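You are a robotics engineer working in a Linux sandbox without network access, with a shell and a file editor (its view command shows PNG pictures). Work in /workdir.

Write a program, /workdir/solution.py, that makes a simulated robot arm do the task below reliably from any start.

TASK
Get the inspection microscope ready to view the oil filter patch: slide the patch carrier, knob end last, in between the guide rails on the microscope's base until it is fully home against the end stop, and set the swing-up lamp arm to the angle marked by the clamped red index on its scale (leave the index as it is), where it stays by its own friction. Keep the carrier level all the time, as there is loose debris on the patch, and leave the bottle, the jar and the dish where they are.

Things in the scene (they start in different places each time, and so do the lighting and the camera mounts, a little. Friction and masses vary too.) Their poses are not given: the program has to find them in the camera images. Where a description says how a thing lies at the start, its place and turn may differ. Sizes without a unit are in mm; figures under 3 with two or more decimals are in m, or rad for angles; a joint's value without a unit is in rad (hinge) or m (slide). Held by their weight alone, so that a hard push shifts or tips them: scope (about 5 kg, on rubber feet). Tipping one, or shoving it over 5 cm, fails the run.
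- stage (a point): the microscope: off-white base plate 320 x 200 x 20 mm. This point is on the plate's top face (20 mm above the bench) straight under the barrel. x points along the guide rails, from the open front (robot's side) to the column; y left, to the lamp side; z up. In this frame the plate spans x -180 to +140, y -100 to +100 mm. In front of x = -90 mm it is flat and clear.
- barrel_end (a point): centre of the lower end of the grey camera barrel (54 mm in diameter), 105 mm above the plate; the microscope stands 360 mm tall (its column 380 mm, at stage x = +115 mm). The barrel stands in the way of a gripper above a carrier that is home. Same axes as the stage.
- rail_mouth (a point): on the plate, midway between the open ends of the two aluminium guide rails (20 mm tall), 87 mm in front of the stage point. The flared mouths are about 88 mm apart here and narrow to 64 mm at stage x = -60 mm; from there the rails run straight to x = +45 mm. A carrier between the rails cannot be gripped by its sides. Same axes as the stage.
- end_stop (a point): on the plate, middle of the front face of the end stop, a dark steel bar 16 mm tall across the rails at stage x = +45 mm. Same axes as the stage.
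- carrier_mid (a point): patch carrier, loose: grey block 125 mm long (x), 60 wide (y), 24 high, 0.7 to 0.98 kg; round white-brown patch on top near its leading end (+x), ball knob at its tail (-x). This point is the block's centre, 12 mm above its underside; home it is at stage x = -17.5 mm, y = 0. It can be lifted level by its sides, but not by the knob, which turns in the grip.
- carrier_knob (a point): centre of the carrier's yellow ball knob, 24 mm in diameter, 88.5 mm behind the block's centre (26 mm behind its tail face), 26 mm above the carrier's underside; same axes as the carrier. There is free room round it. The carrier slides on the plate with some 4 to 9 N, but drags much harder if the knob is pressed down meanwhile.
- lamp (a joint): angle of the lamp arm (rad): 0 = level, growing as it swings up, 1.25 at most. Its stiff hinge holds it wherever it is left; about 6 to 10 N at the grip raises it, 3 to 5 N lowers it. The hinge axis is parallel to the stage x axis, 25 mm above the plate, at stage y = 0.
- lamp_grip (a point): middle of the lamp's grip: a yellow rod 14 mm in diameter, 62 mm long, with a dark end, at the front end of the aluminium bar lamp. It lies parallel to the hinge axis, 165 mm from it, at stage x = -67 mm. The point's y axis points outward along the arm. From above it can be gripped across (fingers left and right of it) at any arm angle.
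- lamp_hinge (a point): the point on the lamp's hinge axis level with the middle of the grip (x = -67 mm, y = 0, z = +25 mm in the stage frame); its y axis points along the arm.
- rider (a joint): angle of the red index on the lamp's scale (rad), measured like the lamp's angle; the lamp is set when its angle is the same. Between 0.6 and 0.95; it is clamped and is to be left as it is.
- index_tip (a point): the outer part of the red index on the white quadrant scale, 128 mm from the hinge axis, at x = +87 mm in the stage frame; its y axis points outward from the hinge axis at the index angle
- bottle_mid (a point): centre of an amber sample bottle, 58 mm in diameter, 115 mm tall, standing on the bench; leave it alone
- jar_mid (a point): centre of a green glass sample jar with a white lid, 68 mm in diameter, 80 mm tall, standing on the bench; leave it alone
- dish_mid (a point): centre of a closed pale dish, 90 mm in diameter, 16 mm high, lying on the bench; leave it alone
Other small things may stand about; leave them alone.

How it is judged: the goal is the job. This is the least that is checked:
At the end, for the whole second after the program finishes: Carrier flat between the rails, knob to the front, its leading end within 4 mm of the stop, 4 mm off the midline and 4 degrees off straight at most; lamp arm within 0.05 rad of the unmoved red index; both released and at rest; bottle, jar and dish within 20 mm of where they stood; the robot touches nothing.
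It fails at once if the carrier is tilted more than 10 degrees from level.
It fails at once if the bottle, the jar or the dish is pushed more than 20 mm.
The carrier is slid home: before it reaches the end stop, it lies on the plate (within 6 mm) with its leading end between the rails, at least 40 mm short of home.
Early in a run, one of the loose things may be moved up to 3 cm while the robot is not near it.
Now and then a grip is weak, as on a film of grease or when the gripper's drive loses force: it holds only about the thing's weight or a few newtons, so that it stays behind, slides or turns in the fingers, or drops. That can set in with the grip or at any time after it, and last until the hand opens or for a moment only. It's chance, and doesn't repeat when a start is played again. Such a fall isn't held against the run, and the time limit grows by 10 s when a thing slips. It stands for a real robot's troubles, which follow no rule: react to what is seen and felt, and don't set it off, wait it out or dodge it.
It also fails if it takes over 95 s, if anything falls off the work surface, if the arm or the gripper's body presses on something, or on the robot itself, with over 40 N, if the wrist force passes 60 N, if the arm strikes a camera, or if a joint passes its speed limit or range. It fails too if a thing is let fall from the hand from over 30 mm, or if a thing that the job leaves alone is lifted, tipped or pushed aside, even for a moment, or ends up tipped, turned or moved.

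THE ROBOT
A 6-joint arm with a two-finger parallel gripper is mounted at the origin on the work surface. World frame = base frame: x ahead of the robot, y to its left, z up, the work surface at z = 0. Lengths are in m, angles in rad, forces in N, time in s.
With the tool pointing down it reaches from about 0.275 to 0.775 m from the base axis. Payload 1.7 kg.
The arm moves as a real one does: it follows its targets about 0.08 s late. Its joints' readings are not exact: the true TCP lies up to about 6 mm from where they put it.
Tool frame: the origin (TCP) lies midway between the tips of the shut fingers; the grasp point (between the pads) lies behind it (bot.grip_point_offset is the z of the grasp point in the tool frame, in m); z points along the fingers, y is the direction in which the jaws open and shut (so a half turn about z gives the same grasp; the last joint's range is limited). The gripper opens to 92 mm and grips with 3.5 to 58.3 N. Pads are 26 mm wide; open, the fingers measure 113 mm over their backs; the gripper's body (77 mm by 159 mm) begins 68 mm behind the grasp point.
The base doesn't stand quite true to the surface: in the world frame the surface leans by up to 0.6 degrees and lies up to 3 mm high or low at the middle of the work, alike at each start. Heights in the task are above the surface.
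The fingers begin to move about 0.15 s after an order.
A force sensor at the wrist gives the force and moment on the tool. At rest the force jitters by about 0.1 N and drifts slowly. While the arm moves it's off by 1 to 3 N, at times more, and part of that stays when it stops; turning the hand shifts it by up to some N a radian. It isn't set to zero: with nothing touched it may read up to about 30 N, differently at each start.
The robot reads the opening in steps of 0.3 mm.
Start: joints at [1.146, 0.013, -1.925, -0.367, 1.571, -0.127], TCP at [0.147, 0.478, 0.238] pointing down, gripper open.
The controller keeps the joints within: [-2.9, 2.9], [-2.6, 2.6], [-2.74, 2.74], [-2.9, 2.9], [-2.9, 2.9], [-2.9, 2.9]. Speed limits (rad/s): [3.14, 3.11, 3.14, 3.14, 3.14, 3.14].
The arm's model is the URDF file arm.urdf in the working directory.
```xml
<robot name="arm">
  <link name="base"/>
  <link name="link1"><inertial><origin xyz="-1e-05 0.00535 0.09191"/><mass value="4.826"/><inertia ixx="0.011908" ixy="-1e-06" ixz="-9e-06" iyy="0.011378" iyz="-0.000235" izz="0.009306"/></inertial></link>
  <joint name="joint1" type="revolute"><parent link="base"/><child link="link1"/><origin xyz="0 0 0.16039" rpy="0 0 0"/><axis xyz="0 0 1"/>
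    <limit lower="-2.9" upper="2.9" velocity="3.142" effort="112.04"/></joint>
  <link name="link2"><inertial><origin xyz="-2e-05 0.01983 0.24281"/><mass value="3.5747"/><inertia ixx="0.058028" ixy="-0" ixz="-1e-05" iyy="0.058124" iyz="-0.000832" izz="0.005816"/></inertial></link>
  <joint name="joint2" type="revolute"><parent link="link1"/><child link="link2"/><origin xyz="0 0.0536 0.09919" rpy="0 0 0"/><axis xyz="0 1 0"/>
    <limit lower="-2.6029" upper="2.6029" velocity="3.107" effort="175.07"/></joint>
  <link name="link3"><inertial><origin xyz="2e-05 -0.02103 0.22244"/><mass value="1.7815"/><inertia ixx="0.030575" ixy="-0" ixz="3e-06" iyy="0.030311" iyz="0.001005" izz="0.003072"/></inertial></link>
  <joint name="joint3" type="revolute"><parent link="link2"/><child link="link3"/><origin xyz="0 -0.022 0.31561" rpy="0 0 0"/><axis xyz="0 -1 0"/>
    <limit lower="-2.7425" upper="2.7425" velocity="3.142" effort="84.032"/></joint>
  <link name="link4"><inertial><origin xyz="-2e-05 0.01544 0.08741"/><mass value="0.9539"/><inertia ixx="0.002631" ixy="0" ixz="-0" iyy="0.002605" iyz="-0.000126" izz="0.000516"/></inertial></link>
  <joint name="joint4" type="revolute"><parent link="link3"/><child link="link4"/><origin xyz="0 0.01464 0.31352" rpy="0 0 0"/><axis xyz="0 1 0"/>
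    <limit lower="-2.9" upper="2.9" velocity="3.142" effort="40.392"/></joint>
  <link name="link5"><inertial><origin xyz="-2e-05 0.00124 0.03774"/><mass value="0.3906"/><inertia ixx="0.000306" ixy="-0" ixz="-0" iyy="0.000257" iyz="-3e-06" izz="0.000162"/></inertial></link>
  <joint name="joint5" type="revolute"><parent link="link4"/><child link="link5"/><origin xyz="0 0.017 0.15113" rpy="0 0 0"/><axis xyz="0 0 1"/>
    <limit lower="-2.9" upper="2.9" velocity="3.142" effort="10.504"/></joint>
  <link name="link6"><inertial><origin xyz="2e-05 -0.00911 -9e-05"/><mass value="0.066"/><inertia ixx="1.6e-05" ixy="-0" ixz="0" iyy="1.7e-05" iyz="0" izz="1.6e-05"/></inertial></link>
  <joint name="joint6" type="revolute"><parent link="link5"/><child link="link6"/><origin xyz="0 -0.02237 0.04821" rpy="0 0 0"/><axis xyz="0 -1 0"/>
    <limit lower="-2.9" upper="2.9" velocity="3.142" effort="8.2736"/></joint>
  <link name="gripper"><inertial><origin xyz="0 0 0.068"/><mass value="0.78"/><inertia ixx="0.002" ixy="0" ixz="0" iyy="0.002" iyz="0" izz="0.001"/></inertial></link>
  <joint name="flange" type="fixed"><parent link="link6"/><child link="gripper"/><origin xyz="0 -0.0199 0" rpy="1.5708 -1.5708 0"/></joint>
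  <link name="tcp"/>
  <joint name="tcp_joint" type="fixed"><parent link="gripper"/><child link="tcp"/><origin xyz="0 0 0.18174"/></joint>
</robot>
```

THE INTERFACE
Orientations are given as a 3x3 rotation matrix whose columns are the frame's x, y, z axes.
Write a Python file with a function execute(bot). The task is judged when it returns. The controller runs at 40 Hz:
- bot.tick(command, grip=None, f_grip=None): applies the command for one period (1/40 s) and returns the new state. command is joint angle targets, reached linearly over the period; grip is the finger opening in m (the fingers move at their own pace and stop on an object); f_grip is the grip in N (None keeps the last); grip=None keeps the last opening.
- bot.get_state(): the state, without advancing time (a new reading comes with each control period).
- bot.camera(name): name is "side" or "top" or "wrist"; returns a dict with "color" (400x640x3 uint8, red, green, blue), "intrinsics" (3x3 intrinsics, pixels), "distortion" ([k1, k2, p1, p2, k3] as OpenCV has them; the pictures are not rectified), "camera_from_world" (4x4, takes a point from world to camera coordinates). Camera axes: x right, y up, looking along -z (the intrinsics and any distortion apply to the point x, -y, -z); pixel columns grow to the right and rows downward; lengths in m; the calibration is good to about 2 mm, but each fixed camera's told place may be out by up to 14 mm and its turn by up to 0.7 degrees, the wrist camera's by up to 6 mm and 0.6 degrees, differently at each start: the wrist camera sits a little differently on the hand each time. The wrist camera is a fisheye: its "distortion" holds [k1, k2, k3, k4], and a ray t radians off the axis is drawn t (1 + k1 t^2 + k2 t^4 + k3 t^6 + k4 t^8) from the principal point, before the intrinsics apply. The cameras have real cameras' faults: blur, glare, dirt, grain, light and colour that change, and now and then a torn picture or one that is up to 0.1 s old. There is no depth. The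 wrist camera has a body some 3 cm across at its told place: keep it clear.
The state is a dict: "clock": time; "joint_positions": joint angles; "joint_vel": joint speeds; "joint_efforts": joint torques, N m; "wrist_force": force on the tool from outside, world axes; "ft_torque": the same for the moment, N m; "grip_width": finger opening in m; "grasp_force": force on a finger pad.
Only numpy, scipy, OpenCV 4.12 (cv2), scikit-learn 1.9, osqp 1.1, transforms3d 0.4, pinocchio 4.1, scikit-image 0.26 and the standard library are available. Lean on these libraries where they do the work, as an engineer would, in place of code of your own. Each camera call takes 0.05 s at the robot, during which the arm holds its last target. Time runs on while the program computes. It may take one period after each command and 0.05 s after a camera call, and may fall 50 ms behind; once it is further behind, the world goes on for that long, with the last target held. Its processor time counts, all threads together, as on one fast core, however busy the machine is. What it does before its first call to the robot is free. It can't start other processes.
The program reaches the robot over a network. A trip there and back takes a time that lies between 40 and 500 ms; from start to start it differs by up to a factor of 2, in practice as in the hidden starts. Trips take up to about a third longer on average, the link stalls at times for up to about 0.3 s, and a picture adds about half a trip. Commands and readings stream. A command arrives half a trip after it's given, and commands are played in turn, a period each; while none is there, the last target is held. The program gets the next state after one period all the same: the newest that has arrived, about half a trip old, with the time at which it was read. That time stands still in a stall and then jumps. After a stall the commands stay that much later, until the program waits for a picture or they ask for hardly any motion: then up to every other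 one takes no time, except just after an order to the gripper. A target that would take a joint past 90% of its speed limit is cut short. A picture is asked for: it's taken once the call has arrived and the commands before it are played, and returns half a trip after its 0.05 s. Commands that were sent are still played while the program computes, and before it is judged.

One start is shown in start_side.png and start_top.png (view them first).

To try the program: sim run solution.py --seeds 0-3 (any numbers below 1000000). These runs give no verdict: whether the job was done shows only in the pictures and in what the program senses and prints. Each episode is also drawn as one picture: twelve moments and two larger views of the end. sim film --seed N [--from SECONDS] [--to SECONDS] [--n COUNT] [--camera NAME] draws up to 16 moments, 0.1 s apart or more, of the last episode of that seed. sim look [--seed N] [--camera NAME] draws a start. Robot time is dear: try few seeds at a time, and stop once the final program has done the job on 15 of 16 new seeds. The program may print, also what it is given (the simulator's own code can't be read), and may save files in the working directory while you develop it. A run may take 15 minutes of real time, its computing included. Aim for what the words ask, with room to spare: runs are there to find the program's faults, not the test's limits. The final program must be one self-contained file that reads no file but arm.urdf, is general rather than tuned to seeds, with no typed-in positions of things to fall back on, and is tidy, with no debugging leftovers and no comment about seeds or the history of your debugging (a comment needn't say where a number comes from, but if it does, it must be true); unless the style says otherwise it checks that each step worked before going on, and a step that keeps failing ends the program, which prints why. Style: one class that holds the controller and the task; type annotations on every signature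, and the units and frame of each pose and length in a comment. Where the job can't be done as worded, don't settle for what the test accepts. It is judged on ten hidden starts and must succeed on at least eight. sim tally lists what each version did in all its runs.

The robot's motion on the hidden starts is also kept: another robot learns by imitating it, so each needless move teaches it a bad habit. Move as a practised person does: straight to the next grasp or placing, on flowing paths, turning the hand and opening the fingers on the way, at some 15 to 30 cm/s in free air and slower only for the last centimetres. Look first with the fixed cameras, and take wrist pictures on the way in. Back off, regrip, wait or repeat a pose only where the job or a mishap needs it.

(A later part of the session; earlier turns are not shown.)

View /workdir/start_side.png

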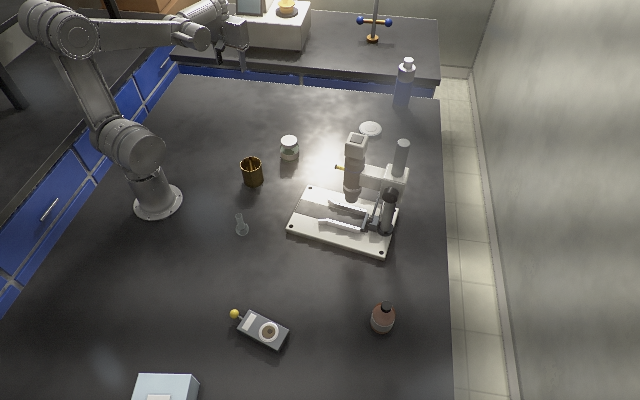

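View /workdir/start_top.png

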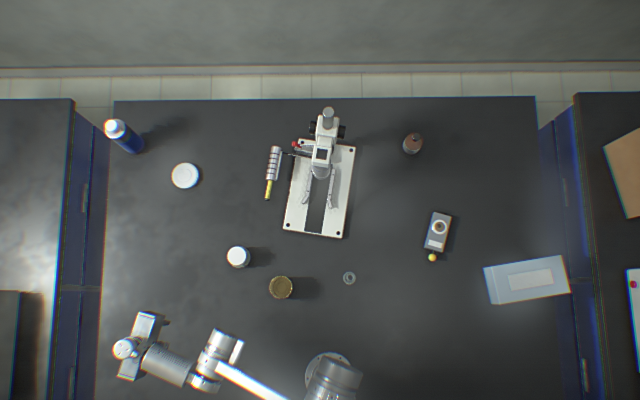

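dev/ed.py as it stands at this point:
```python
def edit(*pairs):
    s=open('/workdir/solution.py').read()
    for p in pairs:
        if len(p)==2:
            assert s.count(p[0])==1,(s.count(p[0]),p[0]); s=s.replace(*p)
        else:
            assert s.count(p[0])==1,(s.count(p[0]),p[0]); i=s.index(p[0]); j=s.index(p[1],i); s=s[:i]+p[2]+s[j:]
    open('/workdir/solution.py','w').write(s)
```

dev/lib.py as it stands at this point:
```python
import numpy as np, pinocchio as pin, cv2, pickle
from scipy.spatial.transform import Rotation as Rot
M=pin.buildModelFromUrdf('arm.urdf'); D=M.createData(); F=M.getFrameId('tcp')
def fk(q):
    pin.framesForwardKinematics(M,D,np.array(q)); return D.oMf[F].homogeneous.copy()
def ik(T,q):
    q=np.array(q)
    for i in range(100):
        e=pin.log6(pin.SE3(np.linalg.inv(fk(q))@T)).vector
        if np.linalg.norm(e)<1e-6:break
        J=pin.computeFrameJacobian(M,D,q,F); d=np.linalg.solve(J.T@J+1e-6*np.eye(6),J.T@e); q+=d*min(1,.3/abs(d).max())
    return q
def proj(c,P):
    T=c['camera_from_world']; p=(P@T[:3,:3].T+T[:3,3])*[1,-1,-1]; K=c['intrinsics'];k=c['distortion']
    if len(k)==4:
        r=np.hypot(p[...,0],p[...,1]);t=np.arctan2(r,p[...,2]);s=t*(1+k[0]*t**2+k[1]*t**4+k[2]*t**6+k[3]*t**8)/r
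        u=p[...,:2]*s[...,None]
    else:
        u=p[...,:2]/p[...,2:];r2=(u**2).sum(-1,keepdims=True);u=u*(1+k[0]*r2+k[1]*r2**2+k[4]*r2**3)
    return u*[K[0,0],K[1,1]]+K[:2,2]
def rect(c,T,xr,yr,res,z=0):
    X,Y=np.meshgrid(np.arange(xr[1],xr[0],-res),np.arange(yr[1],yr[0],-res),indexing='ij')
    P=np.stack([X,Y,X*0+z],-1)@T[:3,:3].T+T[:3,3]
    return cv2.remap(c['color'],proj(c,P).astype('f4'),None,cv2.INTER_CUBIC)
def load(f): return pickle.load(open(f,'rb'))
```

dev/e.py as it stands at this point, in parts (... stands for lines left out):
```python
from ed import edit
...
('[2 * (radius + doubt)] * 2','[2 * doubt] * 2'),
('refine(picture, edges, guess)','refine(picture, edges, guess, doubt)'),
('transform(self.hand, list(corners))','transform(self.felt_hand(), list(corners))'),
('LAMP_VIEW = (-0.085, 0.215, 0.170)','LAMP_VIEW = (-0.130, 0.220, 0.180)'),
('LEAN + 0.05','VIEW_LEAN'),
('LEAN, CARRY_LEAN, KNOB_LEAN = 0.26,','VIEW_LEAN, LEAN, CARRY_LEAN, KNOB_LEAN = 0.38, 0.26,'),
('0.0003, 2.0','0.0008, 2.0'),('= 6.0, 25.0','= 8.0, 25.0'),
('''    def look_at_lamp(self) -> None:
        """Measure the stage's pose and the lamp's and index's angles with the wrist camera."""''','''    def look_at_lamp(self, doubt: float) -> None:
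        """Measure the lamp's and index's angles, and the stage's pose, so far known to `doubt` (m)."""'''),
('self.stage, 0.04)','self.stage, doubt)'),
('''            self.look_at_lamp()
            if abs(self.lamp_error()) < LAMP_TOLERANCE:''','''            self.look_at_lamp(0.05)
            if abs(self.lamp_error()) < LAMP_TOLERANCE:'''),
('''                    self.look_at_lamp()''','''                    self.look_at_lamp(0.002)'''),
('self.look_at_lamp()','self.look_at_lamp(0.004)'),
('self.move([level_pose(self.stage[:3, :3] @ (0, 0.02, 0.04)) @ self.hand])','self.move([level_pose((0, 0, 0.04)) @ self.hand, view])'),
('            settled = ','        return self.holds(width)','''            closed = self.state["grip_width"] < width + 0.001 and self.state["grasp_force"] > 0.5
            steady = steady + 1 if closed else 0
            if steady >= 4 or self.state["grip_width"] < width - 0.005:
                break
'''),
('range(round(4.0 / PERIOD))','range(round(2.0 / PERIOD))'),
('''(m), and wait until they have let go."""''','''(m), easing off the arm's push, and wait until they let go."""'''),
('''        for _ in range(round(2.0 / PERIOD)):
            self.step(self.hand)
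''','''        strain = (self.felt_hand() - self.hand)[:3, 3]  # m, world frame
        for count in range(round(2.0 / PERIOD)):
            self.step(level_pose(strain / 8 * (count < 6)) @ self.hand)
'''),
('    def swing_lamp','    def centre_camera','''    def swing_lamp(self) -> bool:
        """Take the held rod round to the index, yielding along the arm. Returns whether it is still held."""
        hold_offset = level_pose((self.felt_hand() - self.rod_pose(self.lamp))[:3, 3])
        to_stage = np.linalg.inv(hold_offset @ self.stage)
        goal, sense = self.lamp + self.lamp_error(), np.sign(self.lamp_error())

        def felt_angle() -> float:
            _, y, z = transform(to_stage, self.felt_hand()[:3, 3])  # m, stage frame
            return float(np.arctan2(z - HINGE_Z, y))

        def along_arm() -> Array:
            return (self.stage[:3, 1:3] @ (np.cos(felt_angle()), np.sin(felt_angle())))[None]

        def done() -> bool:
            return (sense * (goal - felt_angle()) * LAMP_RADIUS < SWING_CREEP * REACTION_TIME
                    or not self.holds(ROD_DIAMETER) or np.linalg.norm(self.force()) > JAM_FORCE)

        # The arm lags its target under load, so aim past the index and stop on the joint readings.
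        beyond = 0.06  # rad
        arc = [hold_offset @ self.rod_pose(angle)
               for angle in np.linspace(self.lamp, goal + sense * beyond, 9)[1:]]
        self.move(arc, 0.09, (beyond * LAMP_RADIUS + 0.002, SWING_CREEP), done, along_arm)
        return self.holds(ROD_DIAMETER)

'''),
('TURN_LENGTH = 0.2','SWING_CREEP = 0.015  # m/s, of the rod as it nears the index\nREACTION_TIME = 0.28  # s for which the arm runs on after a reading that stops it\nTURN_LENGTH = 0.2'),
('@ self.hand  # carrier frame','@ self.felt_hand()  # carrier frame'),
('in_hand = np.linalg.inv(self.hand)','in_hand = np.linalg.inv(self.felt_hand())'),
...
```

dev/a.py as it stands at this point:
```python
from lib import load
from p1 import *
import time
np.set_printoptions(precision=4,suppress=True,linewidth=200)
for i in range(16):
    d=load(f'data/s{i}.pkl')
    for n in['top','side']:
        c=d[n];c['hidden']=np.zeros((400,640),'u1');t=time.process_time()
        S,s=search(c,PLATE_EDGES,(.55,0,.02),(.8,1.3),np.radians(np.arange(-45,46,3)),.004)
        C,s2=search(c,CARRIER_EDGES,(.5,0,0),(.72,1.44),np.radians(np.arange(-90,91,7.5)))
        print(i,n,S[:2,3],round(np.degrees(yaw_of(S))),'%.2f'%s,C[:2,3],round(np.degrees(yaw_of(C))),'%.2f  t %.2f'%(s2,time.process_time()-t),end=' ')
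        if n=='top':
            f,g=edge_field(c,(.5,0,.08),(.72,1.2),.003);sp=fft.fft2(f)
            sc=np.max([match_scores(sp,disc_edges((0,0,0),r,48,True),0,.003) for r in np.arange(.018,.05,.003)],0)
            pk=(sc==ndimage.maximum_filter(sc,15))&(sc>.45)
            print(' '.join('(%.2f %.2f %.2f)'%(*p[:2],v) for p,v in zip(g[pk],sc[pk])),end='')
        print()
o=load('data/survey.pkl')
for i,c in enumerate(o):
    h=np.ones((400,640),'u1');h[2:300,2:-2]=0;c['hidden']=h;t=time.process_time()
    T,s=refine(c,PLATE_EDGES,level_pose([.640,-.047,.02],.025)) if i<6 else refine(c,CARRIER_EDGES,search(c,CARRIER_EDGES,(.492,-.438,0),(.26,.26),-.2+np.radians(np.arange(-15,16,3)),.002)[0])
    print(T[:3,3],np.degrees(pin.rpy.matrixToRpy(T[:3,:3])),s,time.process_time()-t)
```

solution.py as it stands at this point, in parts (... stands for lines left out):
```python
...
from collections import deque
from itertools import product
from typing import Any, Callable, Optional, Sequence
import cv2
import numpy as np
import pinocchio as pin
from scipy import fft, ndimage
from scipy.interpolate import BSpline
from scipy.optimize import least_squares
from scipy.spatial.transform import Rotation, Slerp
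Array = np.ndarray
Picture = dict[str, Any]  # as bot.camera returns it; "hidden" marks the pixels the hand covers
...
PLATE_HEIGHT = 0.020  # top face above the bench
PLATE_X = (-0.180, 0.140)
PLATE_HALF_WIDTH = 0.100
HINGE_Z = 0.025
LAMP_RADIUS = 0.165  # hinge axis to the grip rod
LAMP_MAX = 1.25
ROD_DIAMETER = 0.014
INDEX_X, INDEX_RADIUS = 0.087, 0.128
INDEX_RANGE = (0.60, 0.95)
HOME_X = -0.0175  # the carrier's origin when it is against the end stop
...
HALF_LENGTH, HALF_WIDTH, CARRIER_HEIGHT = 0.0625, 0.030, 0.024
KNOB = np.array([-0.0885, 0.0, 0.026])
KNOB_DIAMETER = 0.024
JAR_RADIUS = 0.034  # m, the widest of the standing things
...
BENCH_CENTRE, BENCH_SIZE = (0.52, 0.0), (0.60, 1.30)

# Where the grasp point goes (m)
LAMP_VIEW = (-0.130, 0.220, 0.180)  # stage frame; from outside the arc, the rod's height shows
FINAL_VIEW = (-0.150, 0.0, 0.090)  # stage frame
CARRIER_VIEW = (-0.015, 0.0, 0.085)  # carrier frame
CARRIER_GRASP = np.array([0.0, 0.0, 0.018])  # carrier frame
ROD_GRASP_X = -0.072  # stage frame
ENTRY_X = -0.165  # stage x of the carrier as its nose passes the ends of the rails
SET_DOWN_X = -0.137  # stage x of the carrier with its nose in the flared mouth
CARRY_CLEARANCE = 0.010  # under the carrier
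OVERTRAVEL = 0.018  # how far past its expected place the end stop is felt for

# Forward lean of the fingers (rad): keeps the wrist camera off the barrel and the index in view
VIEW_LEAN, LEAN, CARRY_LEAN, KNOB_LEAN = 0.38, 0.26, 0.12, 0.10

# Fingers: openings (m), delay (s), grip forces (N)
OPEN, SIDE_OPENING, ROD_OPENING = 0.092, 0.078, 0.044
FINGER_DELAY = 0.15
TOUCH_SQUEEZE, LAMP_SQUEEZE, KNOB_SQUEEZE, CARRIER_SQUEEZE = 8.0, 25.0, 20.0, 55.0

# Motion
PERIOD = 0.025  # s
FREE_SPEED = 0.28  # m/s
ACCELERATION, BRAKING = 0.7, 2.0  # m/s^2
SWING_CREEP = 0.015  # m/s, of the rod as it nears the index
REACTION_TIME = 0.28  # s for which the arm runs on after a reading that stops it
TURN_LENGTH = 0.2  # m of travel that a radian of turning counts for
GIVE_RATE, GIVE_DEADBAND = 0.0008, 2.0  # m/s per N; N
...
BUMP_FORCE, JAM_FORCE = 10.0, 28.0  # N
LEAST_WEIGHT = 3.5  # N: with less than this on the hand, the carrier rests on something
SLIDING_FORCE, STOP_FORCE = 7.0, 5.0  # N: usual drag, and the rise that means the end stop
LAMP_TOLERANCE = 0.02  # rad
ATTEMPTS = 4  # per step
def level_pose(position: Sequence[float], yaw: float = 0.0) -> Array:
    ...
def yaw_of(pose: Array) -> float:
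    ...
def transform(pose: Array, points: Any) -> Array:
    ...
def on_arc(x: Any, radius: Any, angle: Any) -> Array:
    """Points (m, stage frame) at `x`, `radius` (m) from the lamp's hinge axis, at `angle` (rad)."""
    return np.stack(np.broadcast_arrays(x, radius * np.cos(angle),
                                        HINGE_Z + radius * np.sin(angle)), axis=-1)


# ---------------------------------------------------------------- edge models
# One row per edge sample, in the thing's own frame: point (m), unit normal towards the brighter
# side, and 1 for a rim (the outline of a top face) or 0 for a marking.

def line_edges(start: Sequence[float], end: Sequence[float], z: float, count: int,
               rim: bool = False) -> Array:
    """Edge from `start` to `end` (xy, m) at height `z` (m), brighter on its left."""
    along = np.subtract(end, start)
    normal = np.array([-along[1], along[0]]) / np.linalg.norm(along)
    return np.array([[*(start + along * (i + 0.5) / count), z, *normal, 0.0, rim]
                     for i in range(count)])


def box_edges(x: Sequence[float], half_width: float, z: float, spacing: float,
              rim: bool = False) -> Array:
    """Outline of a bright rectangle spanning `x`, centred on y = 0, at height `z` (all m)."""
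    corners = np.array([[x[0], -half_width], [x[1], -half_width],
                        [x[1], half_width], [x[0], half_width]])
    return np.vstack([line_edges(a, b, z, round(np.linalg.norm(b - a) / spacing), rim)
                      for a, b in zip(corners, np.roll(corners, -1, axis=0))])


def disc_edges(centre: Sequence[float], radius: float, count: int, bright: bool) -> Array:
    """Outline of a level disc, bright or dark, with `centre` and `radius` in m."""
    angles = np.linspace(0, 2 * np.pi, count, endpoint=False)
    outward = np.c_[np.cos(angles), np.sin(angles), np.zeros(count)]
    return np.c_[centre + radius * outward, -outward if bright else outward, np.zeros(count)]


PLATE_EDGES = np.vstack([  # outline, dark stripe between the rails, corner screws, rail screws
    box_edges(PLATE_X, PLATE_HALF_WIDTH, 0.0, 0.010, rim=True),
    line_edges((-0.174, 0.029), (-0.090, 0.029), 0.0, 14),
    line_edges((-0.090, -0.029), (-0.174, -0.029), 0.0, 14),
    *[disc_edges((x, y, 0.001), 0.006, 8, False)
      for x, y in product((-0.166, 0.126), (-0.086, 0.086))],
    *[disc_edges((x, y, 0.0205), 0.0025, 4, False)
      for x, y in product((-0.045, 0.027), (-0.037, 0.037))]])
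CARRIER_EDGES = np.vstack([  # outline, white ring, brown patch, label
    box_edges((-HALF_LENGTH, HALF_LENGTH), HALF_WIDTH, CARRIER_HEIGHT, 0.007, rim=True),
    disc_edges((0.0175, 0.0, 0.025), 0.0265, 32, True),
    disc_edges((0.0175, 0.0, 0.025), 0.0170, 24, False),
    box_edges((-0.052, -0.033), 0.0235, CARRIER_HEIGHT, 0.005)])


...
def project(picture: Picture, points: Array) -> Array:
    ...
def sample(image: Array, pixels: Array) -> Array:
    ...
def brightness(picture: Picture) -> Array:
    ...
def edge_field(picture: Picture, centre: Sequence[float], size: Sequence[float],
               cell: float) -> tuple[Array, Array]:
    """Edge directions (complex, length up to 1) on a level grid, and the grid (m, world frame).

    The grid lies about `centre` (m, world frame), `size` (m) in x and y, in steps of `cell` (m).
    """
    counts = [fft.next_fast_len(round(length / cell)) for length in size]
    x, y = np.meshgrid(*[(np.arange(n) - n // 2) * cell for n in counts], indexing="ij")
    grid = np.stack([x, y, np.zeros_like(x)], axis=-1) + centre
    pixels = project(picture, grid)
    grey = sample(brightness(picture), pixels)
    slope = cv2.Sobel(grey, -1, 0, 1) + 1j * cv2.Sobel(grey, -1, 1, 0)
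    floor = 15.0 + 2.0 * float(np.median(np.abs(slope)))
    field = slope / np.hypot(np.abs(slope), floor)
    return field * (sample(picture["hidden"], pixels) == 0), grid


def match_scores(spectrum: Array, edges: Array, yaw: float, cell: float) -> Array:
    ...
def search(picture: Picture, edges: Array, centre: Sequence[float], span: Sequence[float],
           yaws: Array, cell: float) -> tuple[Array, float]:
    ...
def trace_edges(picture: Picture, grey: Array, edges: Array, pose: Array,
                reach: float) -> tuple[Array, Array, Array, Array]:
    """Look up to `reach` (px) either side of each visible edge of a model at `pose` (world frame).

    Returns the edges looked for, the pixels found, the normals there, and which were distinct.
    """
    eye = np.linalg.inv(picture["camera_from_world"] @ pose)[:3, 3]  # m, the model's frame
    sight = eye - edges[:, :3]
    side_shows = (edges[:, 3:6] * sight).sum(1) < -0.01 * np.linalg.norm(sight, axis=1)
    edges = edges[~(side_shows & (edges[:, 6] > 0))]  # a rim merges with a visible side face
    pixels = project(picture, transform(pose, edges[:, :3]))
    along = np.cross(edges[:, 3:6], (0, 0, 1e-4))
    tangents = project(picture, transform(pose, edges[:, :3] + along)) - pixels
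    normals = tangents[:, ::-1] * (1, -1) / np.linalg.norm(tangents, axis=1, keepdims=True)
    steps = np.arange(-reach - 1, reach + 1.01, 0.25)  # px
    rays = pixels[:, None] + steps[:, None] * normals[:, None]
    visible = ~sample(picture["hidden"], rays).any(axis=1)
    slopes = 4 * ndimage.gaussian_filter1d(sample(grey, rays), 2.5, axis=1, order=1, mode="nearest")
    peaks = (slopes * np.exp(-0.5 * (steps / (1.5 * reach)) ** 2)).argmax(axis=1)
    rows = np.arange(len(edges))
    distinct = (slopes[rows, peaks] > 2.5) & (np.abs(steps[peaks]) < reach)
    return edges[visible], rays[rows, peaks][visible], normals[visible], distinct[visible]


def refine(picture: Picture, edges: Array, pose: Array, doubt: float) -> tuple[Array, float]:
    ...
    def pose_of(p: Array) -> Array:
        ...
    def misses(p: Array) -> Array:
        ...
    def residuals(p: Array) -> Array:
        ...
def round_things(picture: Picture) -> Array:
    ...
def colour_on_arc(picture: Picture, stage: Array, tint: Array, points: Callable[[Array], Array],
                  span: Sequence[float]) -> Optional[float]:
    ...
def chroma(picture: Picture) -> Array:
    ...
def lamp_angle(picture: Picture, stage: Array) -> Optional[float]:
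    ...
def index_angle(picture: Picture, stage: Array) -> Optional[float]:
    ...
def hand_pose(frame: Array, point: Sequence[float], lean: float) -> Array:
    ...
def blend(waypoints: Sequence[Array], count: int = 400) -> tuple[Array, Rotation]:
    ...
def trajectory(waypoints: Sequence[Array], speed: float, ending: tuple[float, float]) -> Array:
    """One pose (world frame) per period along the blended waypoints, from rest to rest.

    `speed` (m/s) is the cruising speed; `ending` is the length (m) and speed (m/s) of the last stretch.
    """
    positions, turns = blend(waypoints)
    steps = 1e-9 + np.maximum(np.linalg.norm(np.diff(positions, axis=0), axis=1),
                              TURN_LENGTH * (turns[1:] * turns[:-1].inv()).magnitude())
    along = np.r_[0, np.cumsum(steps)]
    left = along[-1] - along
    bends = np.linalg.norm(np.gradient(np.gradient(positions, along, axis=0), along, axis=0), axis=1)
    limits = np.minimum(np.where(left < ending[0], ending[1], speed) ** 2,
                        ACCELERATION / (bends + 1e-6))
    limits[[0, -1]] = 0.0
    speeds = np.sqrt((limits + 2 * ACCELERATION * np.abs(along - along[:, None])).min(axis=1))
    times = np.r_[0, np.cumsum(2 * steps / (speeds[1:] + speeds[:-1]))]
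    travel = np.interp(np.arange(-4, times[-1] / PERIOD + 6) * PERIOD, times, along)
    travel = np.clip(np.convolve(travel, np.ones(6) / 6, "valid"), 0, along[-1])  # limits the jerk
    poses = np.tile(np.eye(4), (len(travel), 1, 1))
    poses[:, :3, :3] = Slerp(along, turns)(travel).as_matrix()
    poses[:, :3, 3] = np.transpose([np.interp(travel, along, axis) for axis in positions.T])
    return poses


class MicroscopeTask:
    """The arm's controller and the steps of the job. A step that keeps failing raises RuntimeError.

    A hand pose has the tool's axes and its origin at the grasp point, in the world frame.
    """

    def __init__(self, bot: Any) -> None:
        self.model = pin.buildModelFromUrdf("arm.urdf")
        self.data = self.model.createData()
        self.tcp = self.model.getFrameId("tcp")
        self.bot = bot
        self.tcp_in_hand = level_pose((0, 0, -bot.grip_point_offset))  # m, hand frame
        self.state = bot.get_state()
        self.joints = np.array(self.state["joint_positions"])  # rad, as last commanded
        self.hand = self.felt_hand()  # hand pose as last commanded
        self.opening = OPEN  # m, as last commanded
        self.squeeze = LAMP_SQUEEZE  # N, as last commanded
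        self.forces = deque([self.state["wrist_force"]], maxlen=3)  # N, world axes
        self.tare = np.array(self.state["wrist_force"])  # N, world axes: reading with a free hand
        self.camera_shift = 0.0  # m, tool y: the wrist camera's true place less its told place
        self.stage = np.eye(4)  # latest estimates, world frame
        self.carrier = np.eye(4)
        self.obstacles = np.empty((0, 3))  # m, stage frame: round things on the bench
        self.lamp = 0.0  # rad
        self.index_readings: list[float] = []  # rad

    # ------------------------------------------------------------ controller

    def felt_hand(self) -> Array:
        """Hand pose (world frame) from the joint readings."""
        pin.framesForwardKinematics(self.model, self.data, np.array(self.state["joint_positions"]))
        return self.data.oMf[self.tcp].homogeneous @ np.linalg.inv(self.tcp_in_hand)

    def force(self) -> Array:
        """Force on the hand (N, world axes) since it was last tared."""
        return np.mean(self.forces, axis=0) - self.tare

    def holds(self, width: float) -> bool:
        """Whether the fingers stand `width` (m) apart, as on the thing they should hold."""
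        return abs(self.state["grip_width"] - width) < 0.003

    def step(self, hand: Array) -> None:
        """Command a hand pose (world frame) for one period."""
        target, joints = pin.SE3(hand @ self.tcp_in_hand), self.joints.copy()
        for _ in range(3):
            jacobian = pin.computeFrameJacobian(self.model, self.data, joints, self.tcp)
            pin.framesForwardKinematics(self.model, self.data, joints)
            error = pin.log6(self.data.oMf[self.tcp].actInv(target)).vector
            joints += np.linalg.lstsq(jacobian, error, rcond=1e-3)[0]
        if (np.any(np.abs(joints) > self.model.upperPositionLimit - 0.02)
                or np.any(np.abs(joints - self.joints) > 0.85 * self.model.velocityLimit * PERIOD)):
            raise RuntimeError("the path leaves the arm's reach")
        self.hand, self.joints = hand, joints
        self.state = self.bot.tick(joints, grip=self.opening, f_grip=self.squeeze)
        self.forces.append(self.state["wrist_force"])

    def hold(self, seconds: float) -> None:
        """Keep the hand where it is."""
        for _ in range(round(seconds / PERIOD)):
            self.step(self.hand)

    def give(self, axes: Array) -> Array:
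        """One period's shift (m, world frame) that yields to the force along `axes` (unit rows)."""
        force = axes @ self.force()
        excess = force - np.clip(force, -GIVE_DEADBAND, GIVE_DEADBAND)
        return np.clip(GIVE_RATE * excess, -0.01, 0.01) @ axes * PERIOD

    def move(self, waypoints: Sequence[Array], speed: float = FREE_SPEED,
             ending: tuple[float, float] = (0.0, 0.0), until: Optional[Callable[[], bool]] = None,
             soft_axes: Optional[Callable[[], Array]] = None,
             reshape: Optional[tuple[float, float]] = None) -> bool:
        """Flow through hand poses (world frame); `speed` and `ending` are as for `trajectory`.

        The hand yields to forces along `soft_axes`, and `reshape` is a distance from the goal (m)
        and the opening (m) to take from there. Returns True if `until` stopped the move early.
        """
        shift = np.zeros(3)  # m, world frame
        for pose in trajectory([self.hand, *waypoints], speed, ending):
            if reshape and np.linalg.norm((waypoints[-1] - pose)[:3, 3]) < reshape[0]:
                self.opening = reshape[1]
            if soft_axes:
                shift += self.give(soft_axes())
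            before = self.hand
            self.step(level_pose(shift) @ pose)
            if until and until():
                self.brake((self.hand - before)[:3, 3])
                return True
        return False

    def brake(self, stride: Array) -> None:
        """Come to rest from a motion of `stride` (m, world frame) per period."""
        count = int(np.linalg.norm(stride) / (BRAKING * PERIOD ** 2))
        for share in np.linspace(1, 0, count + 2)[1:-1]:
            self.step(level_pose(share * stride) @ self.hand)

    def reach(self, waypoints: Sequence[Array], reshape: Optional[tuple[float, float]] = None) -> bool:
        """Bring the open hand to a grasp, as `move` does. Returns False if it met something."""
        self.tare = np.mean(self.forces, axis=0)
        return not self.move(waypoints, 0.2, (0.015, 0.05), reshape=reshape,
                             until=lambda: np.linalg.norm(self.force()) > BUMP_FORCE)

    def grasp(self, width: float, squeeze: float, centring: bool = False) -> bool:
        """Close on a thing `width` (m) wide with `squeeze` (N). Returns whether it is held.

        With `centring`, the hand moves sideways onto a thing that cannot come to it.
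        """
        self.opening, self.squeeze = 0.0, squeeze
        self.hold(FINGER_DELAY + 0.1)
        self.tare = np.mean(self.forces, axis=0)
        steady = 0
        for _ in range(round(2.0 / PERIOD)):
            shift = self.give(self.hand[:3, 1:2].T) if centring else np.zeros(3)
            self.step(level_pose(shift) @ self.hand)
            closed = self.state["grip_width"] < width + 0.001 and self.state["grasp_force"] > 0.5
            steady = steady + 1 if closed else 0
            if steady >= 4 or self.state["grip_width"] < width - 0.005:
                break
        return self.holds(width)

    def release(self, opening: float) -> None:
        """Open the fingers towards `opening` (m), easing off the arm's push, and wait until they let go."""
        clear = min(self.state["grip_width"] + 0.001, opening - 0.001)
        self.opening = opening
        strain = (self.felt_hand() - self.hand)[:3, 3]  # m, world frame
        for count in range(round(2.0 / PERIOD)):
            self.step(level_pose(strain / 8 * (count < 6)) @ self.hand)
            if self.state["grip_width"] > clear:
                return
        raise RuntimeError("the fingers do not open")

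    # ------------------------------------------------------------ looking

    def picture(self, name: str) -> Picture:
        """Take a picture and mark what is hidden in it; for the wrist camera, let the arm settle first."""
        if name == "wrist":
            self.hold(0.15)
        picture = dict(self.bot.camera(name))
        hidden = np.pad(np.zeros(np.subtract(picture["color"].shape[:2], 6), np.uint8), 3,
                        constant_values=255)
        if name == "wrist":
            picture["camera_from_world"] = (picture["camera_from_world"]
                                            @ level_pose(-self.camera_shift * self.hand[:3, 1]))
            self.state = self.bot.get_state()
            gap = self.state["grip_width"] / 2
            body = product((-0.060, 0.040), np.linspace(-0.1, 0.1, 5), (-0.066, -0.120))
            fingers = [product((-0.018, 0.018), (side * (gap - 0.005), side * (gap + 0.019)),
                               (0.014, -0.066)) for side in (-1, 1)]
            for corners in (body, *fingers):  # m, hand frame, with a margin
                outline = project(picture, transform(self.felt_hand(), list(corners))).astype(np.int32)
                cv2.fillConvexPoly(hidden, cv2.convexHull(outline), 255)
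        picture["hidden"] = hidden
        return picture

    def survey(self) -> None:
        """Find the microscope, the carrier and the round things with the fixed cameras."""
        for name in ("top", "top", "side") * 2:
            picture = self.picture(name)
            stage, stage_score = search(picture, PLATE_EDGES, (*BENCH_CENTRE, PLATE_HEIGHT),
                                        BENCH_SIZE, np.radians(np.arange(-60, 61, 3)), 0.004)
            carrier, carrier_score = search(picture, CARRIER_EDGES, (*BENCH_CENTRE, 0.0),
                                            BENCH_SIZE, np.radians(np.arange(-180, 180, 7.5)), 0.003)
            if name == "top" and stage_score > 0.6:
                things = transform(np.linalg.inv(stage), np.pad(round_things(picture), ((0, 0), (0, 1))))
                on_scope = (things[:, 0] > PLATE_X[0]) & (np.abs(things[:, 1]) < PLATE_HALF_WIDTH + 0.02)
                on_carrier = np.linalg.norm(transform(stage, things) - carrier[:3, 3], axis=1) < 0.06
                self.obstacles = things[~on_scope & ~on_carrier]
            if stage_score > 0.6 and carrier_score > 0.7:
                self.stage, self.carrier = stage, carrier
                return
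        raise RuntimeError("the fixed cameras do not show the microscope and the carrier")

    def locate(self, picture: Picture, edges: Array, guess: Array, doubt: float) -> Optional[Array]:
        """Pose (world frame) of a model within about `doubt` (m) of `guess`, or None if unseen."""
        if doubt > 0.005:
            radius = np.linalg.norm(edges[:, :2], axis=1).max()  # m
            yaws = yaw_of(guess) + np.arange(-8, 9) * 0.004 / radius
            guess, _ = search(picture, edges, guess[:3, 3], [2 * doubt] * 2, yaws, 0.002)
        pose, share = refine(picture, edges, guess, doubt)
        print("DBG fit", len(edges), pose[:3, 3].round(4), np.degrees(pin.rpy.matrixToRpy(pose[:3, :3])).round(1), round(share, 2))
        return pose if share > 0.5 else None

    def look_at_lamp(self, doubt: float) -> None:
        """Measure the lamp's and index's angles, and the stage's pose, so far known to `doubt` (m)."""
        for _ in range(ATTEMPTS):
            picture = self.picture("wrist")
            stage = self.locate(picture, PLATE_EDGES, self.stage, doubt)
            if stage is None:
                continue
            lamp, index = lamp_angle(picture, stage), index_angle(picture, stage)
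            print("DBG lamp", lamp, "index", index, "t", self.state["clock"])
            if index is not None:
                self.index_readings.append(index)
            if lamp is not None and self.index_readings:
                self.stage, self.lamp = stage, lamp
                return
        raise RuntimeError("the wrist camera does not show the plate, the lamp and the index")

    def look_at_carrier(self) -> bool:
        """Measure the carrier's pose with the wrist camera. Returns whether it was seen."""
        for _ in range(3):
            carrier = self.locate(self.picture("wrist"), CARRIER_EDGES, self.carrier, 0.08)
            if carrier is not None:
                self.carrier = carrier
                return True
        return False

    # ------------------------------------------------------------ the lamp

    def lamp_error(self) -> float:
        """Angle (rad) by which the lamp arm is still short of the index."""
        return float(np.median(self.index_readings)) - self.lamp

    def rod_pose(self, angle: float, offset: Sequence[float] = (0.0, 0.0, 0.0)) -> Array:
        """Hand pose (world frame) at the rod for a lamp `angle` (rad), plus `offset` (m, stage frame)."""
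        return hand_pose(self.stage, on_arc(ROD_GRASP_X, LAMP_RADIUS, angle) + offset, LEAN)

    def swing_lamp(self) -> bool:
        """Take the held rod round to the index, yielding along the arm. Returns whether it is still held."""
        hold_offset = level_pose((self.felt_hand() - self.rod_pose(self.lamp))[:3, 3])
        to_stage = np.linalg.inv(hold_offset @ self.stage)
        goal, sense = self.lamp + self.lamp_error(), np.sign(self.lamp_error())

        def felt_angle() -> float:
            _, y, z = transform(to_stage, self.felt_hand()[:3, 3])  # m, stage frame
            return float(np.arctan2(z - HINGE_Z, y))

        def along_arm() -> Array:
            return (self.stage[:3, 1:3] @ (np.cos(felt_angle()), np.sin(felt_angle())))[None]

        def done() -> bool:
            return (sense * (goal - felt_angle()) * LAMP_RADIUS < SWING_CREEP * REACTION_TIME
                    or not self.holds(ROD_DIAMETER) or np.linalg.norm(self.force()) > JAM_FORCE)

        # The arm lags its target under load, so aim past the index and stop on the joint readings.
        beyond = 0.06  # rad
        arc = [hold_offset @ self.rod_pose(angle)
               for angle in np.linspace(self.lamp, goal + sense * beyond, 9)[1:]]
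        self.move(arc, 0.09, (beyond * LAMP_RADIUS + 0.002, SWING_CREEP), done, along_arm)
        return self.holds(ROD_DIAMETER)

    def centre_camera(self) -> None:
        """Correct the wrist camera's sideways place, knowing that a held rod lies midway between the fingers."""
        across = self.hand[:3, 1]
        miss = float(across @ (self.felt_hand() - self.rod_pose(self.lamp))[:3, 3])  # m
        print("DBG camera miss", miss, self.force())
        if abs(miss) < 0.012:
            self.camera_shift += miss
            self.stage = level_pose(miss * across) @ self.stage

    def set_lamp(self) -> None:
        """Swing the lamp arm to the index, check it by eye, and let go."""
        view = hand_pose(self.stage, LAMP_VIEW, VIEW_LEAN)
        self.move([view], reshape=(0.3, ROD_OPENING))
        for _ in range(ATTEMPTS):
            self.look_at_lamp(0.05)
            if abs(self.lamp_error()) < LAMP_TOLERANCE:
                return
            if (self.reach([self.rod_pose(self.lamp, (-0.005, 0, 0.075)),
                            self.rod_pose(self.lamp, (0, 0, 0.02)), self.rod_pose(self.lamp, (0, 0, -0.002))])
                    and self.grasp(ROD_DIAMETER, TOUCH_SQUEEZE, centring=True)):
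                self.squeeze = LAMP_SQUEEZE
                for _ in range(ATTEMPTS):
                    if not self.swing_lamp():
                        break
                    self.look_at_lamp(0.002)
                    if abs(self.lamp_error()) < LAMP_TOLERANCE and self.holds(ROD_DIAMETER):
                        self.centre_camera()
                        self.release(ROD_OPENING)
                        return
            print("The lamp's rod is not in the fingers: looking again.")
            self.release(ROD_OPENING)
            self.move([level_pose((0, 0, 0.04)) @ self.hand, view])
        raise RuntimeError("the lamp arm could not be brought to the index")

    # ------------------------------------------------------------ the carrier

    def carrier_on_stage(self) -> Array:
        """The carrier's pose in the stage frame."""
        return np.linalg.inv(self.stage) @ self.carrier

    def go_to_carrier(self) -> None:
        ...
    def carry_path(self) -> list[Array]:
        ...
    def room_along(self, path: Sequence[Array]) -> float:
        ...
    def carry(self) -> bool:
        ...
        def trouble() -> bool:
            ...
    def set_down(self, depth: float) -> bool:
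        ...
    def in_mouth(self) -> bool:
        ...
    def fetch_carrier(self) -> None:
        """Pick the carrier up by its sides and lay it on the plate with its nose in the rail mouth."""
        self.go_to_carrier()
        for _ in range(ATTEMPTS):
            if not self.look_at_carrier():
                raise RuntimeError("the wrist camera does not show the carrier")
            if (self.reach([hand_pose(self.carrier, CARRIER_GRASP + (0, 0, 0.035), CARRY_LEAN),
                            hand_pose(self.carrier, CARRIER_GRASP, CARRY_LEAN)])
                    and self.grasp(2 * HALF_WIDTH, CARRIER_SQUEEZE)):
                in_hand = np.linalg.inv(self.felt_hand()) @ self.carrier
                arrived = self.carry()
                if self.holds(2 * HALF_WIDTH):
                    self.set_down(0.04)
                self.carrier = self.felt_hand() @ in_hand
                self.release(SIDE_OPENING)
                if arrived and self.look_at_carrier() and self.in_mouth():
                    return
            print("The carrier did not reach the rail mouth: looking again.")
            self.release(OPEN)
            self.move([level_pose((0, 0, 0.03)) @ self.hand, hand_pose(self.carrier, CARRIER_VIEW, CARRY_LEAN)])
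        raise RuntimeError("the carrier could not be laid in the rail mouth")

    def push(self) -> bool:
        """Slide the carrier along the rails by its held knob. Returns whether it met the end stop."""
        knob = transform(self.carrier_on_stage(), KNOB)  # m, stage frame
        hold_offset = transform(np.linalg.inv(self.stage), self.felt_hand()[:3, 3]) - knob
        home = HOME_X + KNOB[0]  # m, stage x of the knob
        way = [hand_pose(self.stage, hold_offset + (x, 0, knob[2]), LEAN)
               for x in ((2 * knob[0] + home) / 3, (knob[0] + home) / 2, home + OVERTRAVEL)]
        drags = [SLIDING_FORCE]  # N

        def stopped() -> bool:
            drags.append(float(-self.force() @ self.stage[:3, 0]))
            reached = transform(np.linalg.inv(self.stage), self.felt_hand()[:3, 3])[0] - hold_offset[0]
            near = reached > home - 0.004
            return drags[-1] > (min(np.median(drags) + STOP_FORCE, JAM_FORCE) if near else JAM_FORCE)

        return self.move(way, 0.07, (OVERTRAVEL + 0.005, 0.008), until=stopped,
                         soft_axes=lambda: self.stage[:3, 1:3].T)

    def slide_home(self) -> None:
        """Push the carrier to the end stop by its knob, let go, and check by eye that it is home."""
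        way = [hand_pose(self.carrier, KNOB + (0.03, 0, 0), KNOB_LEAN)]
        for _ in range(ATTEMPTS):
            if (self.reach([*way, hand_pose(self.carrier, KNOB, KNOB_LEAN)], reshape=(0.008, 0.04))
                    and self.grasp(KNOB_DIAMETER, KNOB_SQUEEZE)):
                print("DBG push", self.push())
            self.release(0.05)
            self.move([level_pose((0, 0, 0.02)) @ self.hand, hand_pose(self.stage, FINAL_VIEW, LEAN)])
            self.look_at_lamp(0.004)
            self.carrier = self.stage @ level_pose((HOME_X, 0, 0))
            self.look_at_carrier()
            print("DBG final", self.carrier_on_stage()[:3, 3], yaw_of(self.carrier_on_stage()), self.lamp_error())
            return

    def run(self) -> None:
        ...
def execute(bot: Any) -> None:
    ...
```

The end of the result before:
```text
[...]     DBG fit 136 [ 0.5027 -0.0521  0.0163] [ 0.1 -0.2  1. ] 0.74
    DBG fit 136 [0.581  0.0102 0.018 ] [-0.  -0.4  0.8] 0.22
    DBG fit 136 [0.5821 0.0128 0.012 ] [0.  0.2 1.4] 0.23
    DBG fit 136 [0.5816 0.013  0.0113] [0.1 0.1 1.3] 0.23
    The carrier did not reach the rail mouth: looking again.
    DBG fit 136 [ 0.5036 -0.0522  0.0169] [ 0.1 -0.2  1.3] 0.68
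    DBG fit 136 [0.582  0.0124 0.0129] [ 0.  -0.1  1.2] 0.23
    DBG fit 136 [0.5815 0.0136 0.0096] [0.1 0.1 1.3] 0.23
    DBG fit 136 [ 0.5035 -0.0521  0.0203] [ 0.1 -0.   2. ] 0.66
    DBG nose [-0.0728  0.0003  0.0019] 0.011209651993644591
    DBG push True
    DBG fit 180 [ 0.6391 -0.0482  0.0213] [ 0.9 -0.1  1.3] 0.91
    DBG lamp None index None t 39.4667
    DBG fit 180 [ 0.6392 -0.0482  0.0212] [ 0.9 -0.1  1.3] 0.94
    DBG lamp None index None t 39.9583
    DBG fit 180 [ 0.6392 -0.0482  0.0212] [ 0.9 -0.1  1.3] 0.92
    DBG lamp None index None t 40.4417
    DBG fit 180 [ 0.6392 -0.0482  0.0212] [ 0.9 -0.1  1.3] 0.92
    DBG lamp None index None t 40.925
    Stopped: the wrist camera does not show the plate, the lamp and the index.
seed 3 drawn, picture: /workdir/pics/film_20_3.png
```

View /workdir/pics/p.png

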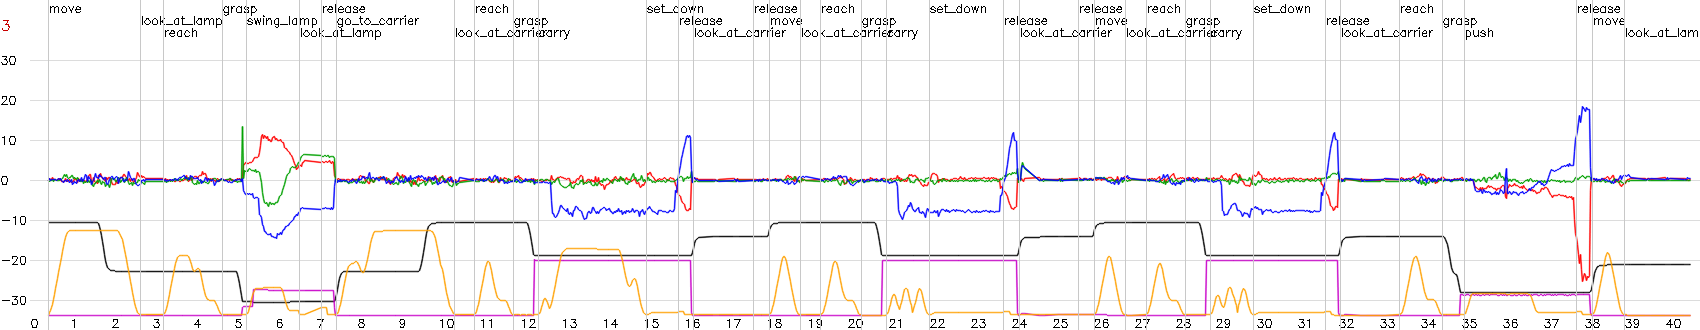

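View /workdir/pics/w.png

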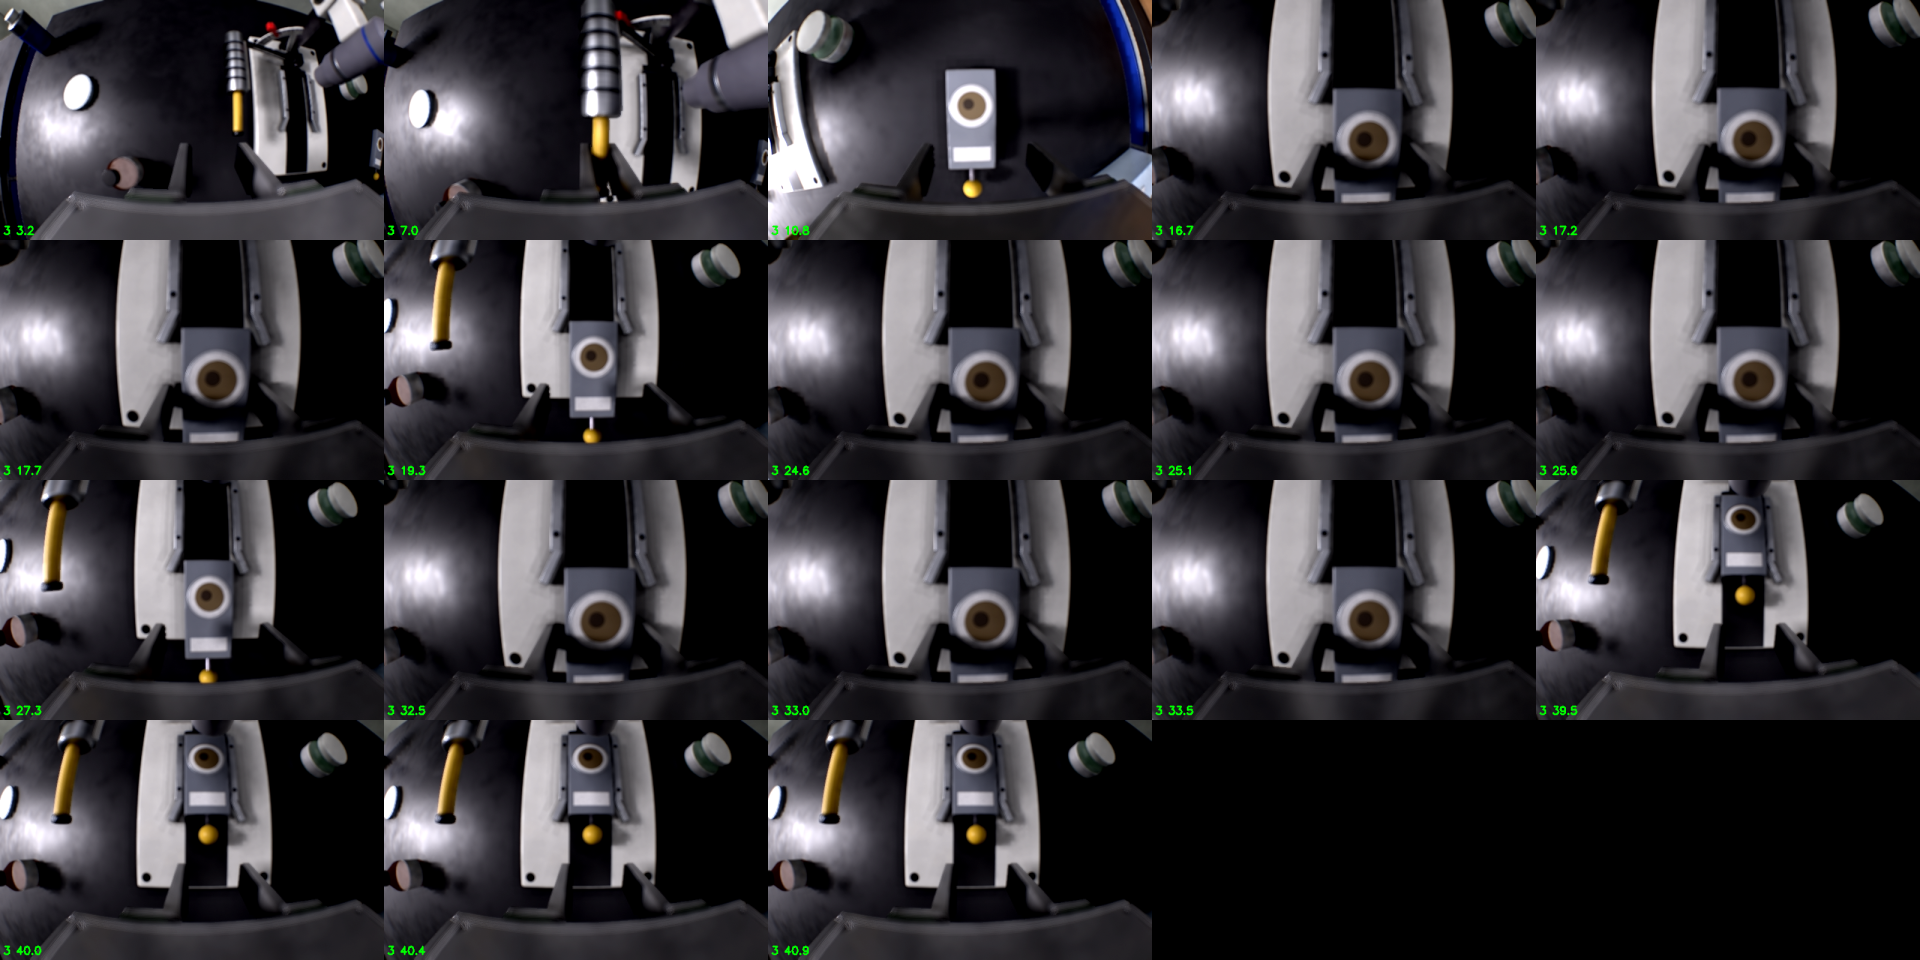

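```bash
cd /workdir; cat > dev/e.py <<'E'
from ed import edit
edit(
('''# side, and 1 for a rim (the outline of a top face) or 0 for a marking.
''','''# side, and its kind. A rim is the outline of a top face; a grey one may also be the darker side.
MARKING, RIM, GREY_RIM = 0, 1, 2

'''),
('''               rim: bool = False) -> Array:
    """Edge''','''               kind: int = MARKING) -> Array:
    """Edge'''),('rim: bool = False','kind: int = MARKING'),('0.0, rim]','0.0, kind]'),('spacing), rim)','spacing), kind)'),
('0.010, rim=True','0.010, RIM'),('0.007, rim=True','0.007, GREY_RIM'),
('edges[:, 6] > 0','edges[:, 6] != MARKING'),
('    peaks = (slopes','    slopes = np.where(edges[:, 6:] == GREY_RIM, np.abs(slopes), slopes)\n    peaks = (slopes'),
('grey = sample(brightness(picture), pixels)','grey = cv2.GaussianBlur(sample(brightness(picture), pixels), (0, 0), 0.5)'),
('''search(picture, edges, guess[:3, 3], [2 * doubt] * 2, yaws, 0.002)''','''search(picture, edges[edges[:, 6] != GREY_RIM], guess[:3, 3],
                              [2 * doubt] * 2, yaws, 0.002)'''),
('axis=1) < 0.06','axis=1) < 0.085'),
('    def look_at_lamp','    # ------------------------------------------------------------ the lamp','''    def look_at_lamp(self, doubt: float) -> None:
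        """Measure the lamp's angle and the stage's pose, so far known to `doubt` (m).

        The index is read the first time only: the raised lamp hides part of it.
        """
        for _ in range(ATTEMPTS):
            picture = self.picture("wrist")
            stage = self.locate(picture, PLATE_EDGES, self.stage, doubt)
            if stage is None:
                continue
            lamp, index = lamp_angle(picture, stage), self.index or index_angle(picture, stage)
            print("DBG lamp", lamp, "index", index, "t", self.state["clock"])
            if lamp is not None and index is not None:
                self.stage, self.lamp, self.index = stage, lamp, index
                return
        raise RuntimeError("the wrist camera does not show the plate, the lamp and the index")

    def look_at_carrier(self, doubt: float) -> bool:
        """Measure the carrier's pose, so far known to `doubt` (m), and the stage's if it is on the plate.

        Returns whether the carrier was seen.
        """
        for _ in range(ATTEMPTS):
            picture = self.picture("wrist")
            carrier = self.locate(picture, CARRIER_EDGES, self.carrier, doubt)
            if carrier is None:
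                continue
            self.carrier = carrier
            if abs(self.carrier_on_stage()[1, 3]) < PLATE_HALF_WIDTH:
                stage = self.locate(picture, PLATE_EDGES, self.stage, 0.012)
                self.stage = self.stage if stage is None else stage
            return True
        return False

'''),
('self.index_readings: list[float] = []  # rad','self.index = 0.0  # rad; zero until it has been read'),
('    def lamp_error','    def rod_pose',''),
('goal, sense = self.lamp + self.lamp_error(), np.sign(self.lamp_error())','sense = np.sign(self.index - self.lamp)'),
('(goal - felt','(self.index - felt'),('goal + sense','self.index + sense'),
('''        def along_arm() -> Array:
            return (self.stage[:3, 1:3] @ (np.cos(felt_angle()), np.sin(felt_angle())))[None]''','''        def off_arc() -> Array:
            angle = felt_angle()
            return np.array([(1, 0, 0), (0, np.cos(angle), np.sin(angle))]) @ self.stage[:3, :3].T'''),
('done, along_arm','done, off_arc'),('yielding along the arm','yielding to its hinge'),
('    def centre_camera','    # ------------------------------------------------------------ the carrier','''    def centre_camera(self, holding: Array) -> None:
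        """Correct the wrist camera's sideways place from the hand pose (world frame) that held the rod."""
        across = holding[:3, 1]
        miss = float(across @ (holding - self.rod_pose(self.lamp))[:3, 3])  # m
        print("DBG camera miss", miss, self.force())
        if abs(miss) < 0.012:
            self.camera_shift += miss
            self.stage = level_pose(miss * across) @ self.stage

    def set_lamp(self) -> None:
        """Swing the lamp arm to the index, let go, and check by eye that it stays there."""
        view = hand_pose(self.stage, LAMP_VIEW, VIEW_LEAN)
        self.move([view], reshape=(0.3, ROD_OPENING))
        self.look_at_lamp(0.05)
        approach = ROD_APPROACH
        for _ in range(ATTEMPTS):
            held = (self.reach([self.rod_pose(self.lamp, offset) for offset in approach])
                    and self.grasp(ROD_DIAMETER, TOUCH_SQUEEZE, centring=True) and self.swing_lamp())
            holding = self.release(ROD_OPENING)
            if held:
                self.look_at_lamp(0.002)
                self.centre_camera(holding)
                approach = ROD_APPROACH[-1:]
            else:
                self.move([level_pose((0, 0, 0.04)) @ self.hand, view])
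                self.look_at_lamp(0.05)
                approach = ROD_APPROACH
            if abs(self.index - self.lamp) < LAMP_TOLERANCE:
                return
            print(f"The lamp is {self.index - self.lamp:+.3f} rad from the index: gripping it again.")
        raise RuntimeError("the lamp arm could not be brought to the index")

'''),
('        beyond = 0.06  # rad\n','        beyond = 0.06  # rad\n        self.squeeze = LAMP_SQUEEZE\n'),
('ENTRY_X = -0.165','ROD_APPROACH = ((-0.005, 0, 0.075), (0, 0, 0.020), (0, 0, -0.002))  # from the rod, stage axes\nENTRY_X = -0.165'),
('    def release','        clear = min','''    def release(self, opening: float) -> Array:
        """Open the fingers towards `opening` (m) as the arm eases off its push, until they let go.

        Returns the hand pose (world frame) last felt while they still held on.
        """
'''),
('''            self.step(level_pose(strain''','''            holding = self.felt_hand()
            self.step(level_pose(strain'''),
('''> clear:
                return
''','''> clear:
                return holding
'''),
('if not self.look_at_carrier():','if not self.look_at_carrier(0.08):'),
('arrived and self.look_at_carrier()','arrived and self.look_at_carrier(0.02)'),
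('''            self.look_at_lamp(0.004)
''',''),('self.look_at_carrier()','self.look_at_carrier(0.03)'),(', self.lamp_error())',')'),
('(OVERTRAVEL + 0.005, 0.008)','(OVERTRAVEL + 0.003, 0.005)'),('25.0, 20.0, 55.0','25.0, 15.0, 55.0'),
)
E
python dev/e.py; cat > dev/a.py <<'E'
import sys;sys.path.insert(0,'.')
from lib import load,fk
from solution import *
np.set_printoptions(precision=4,suppress=True,linewidth=200)
class B:
    grip_point_offset=-.0115
    def __init__(s,c):s.c=c
    def get_state(s):return s.c['state']
    def tick(s,*a,**k):return s.c['state']
    def camera(s,n):return s.c
def prep(c):
    t=MicroscopeTask(B(c));t.camera_shift=c.get('shift',0);return t,t.picture(c.get('name','wrist'))
if __name__=='__main__':
  P=load('data/r3.pkl')['pics']
  for c in load('data/survey.pkl')[:3]+P[1:3]:
    t,p=prep(c);S=t.locate(p,PLATE_EDGES,level_pose([.64,-.05,.02]),.04);print(lamp_angle(p,S),index_angle(p,S))
  for c in P[3:9]:
    t,p=prep(c);t.locate(p,CARRIER_EDGES,c['carrier'],.08);t.locate(p,PLATE_EDGES,c['stage'],.012)
E
cp dev/a.py dev/off.py; python dev/a.py
```

```text
DBG fit 180 [ 0.6394 -0.0487  0.0174] [-0.  -0.9  1.2] 0.64
None 0.7100000000000002
DBG fit 180 [ 0.6392 -0.0488  0.0175] [ 0.6 -0.5  1.5] 0.68
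None 0.7060000000000003
DBG fit 180 [ 0.6675 -0.0443  0.021 ] [0.  0.1 1.2] 0.43
Traceback (most recent call last):
  File "/workdir/dev/a.py", line 16, in <module>
    t,p=prep(c);S=t.locate(p,PLATE_EDGES,level_pose([.64,-.05,.02]),.04);print(lamp_angle(p,S),index_angle(p,S))
                                                                               ~~~~~~~~~~^^^^^
  File "/workdir/solution.py", line 325, in lamp_angle
    return colour_on_arc(picture, stage, np.minimum(red, green) - blue,
  File "/workdir/solution.py", line 304, in colour_on_arc
    pixels = project(picture, transform(stage, points(angles[:, None])))
                              ~~~~~~~~~^^^^^^^^^^^^^^^^^^^^^^^^^^^^^^^^
  File "/workdir/solution.py", line 99, in transform
    return np.asarray(points) @ pose[:3, :3].T + pose[:3, 3]
                                ~~~~^^^^^^^^
TypeError: 'NoneType' object is not subscriptable
```

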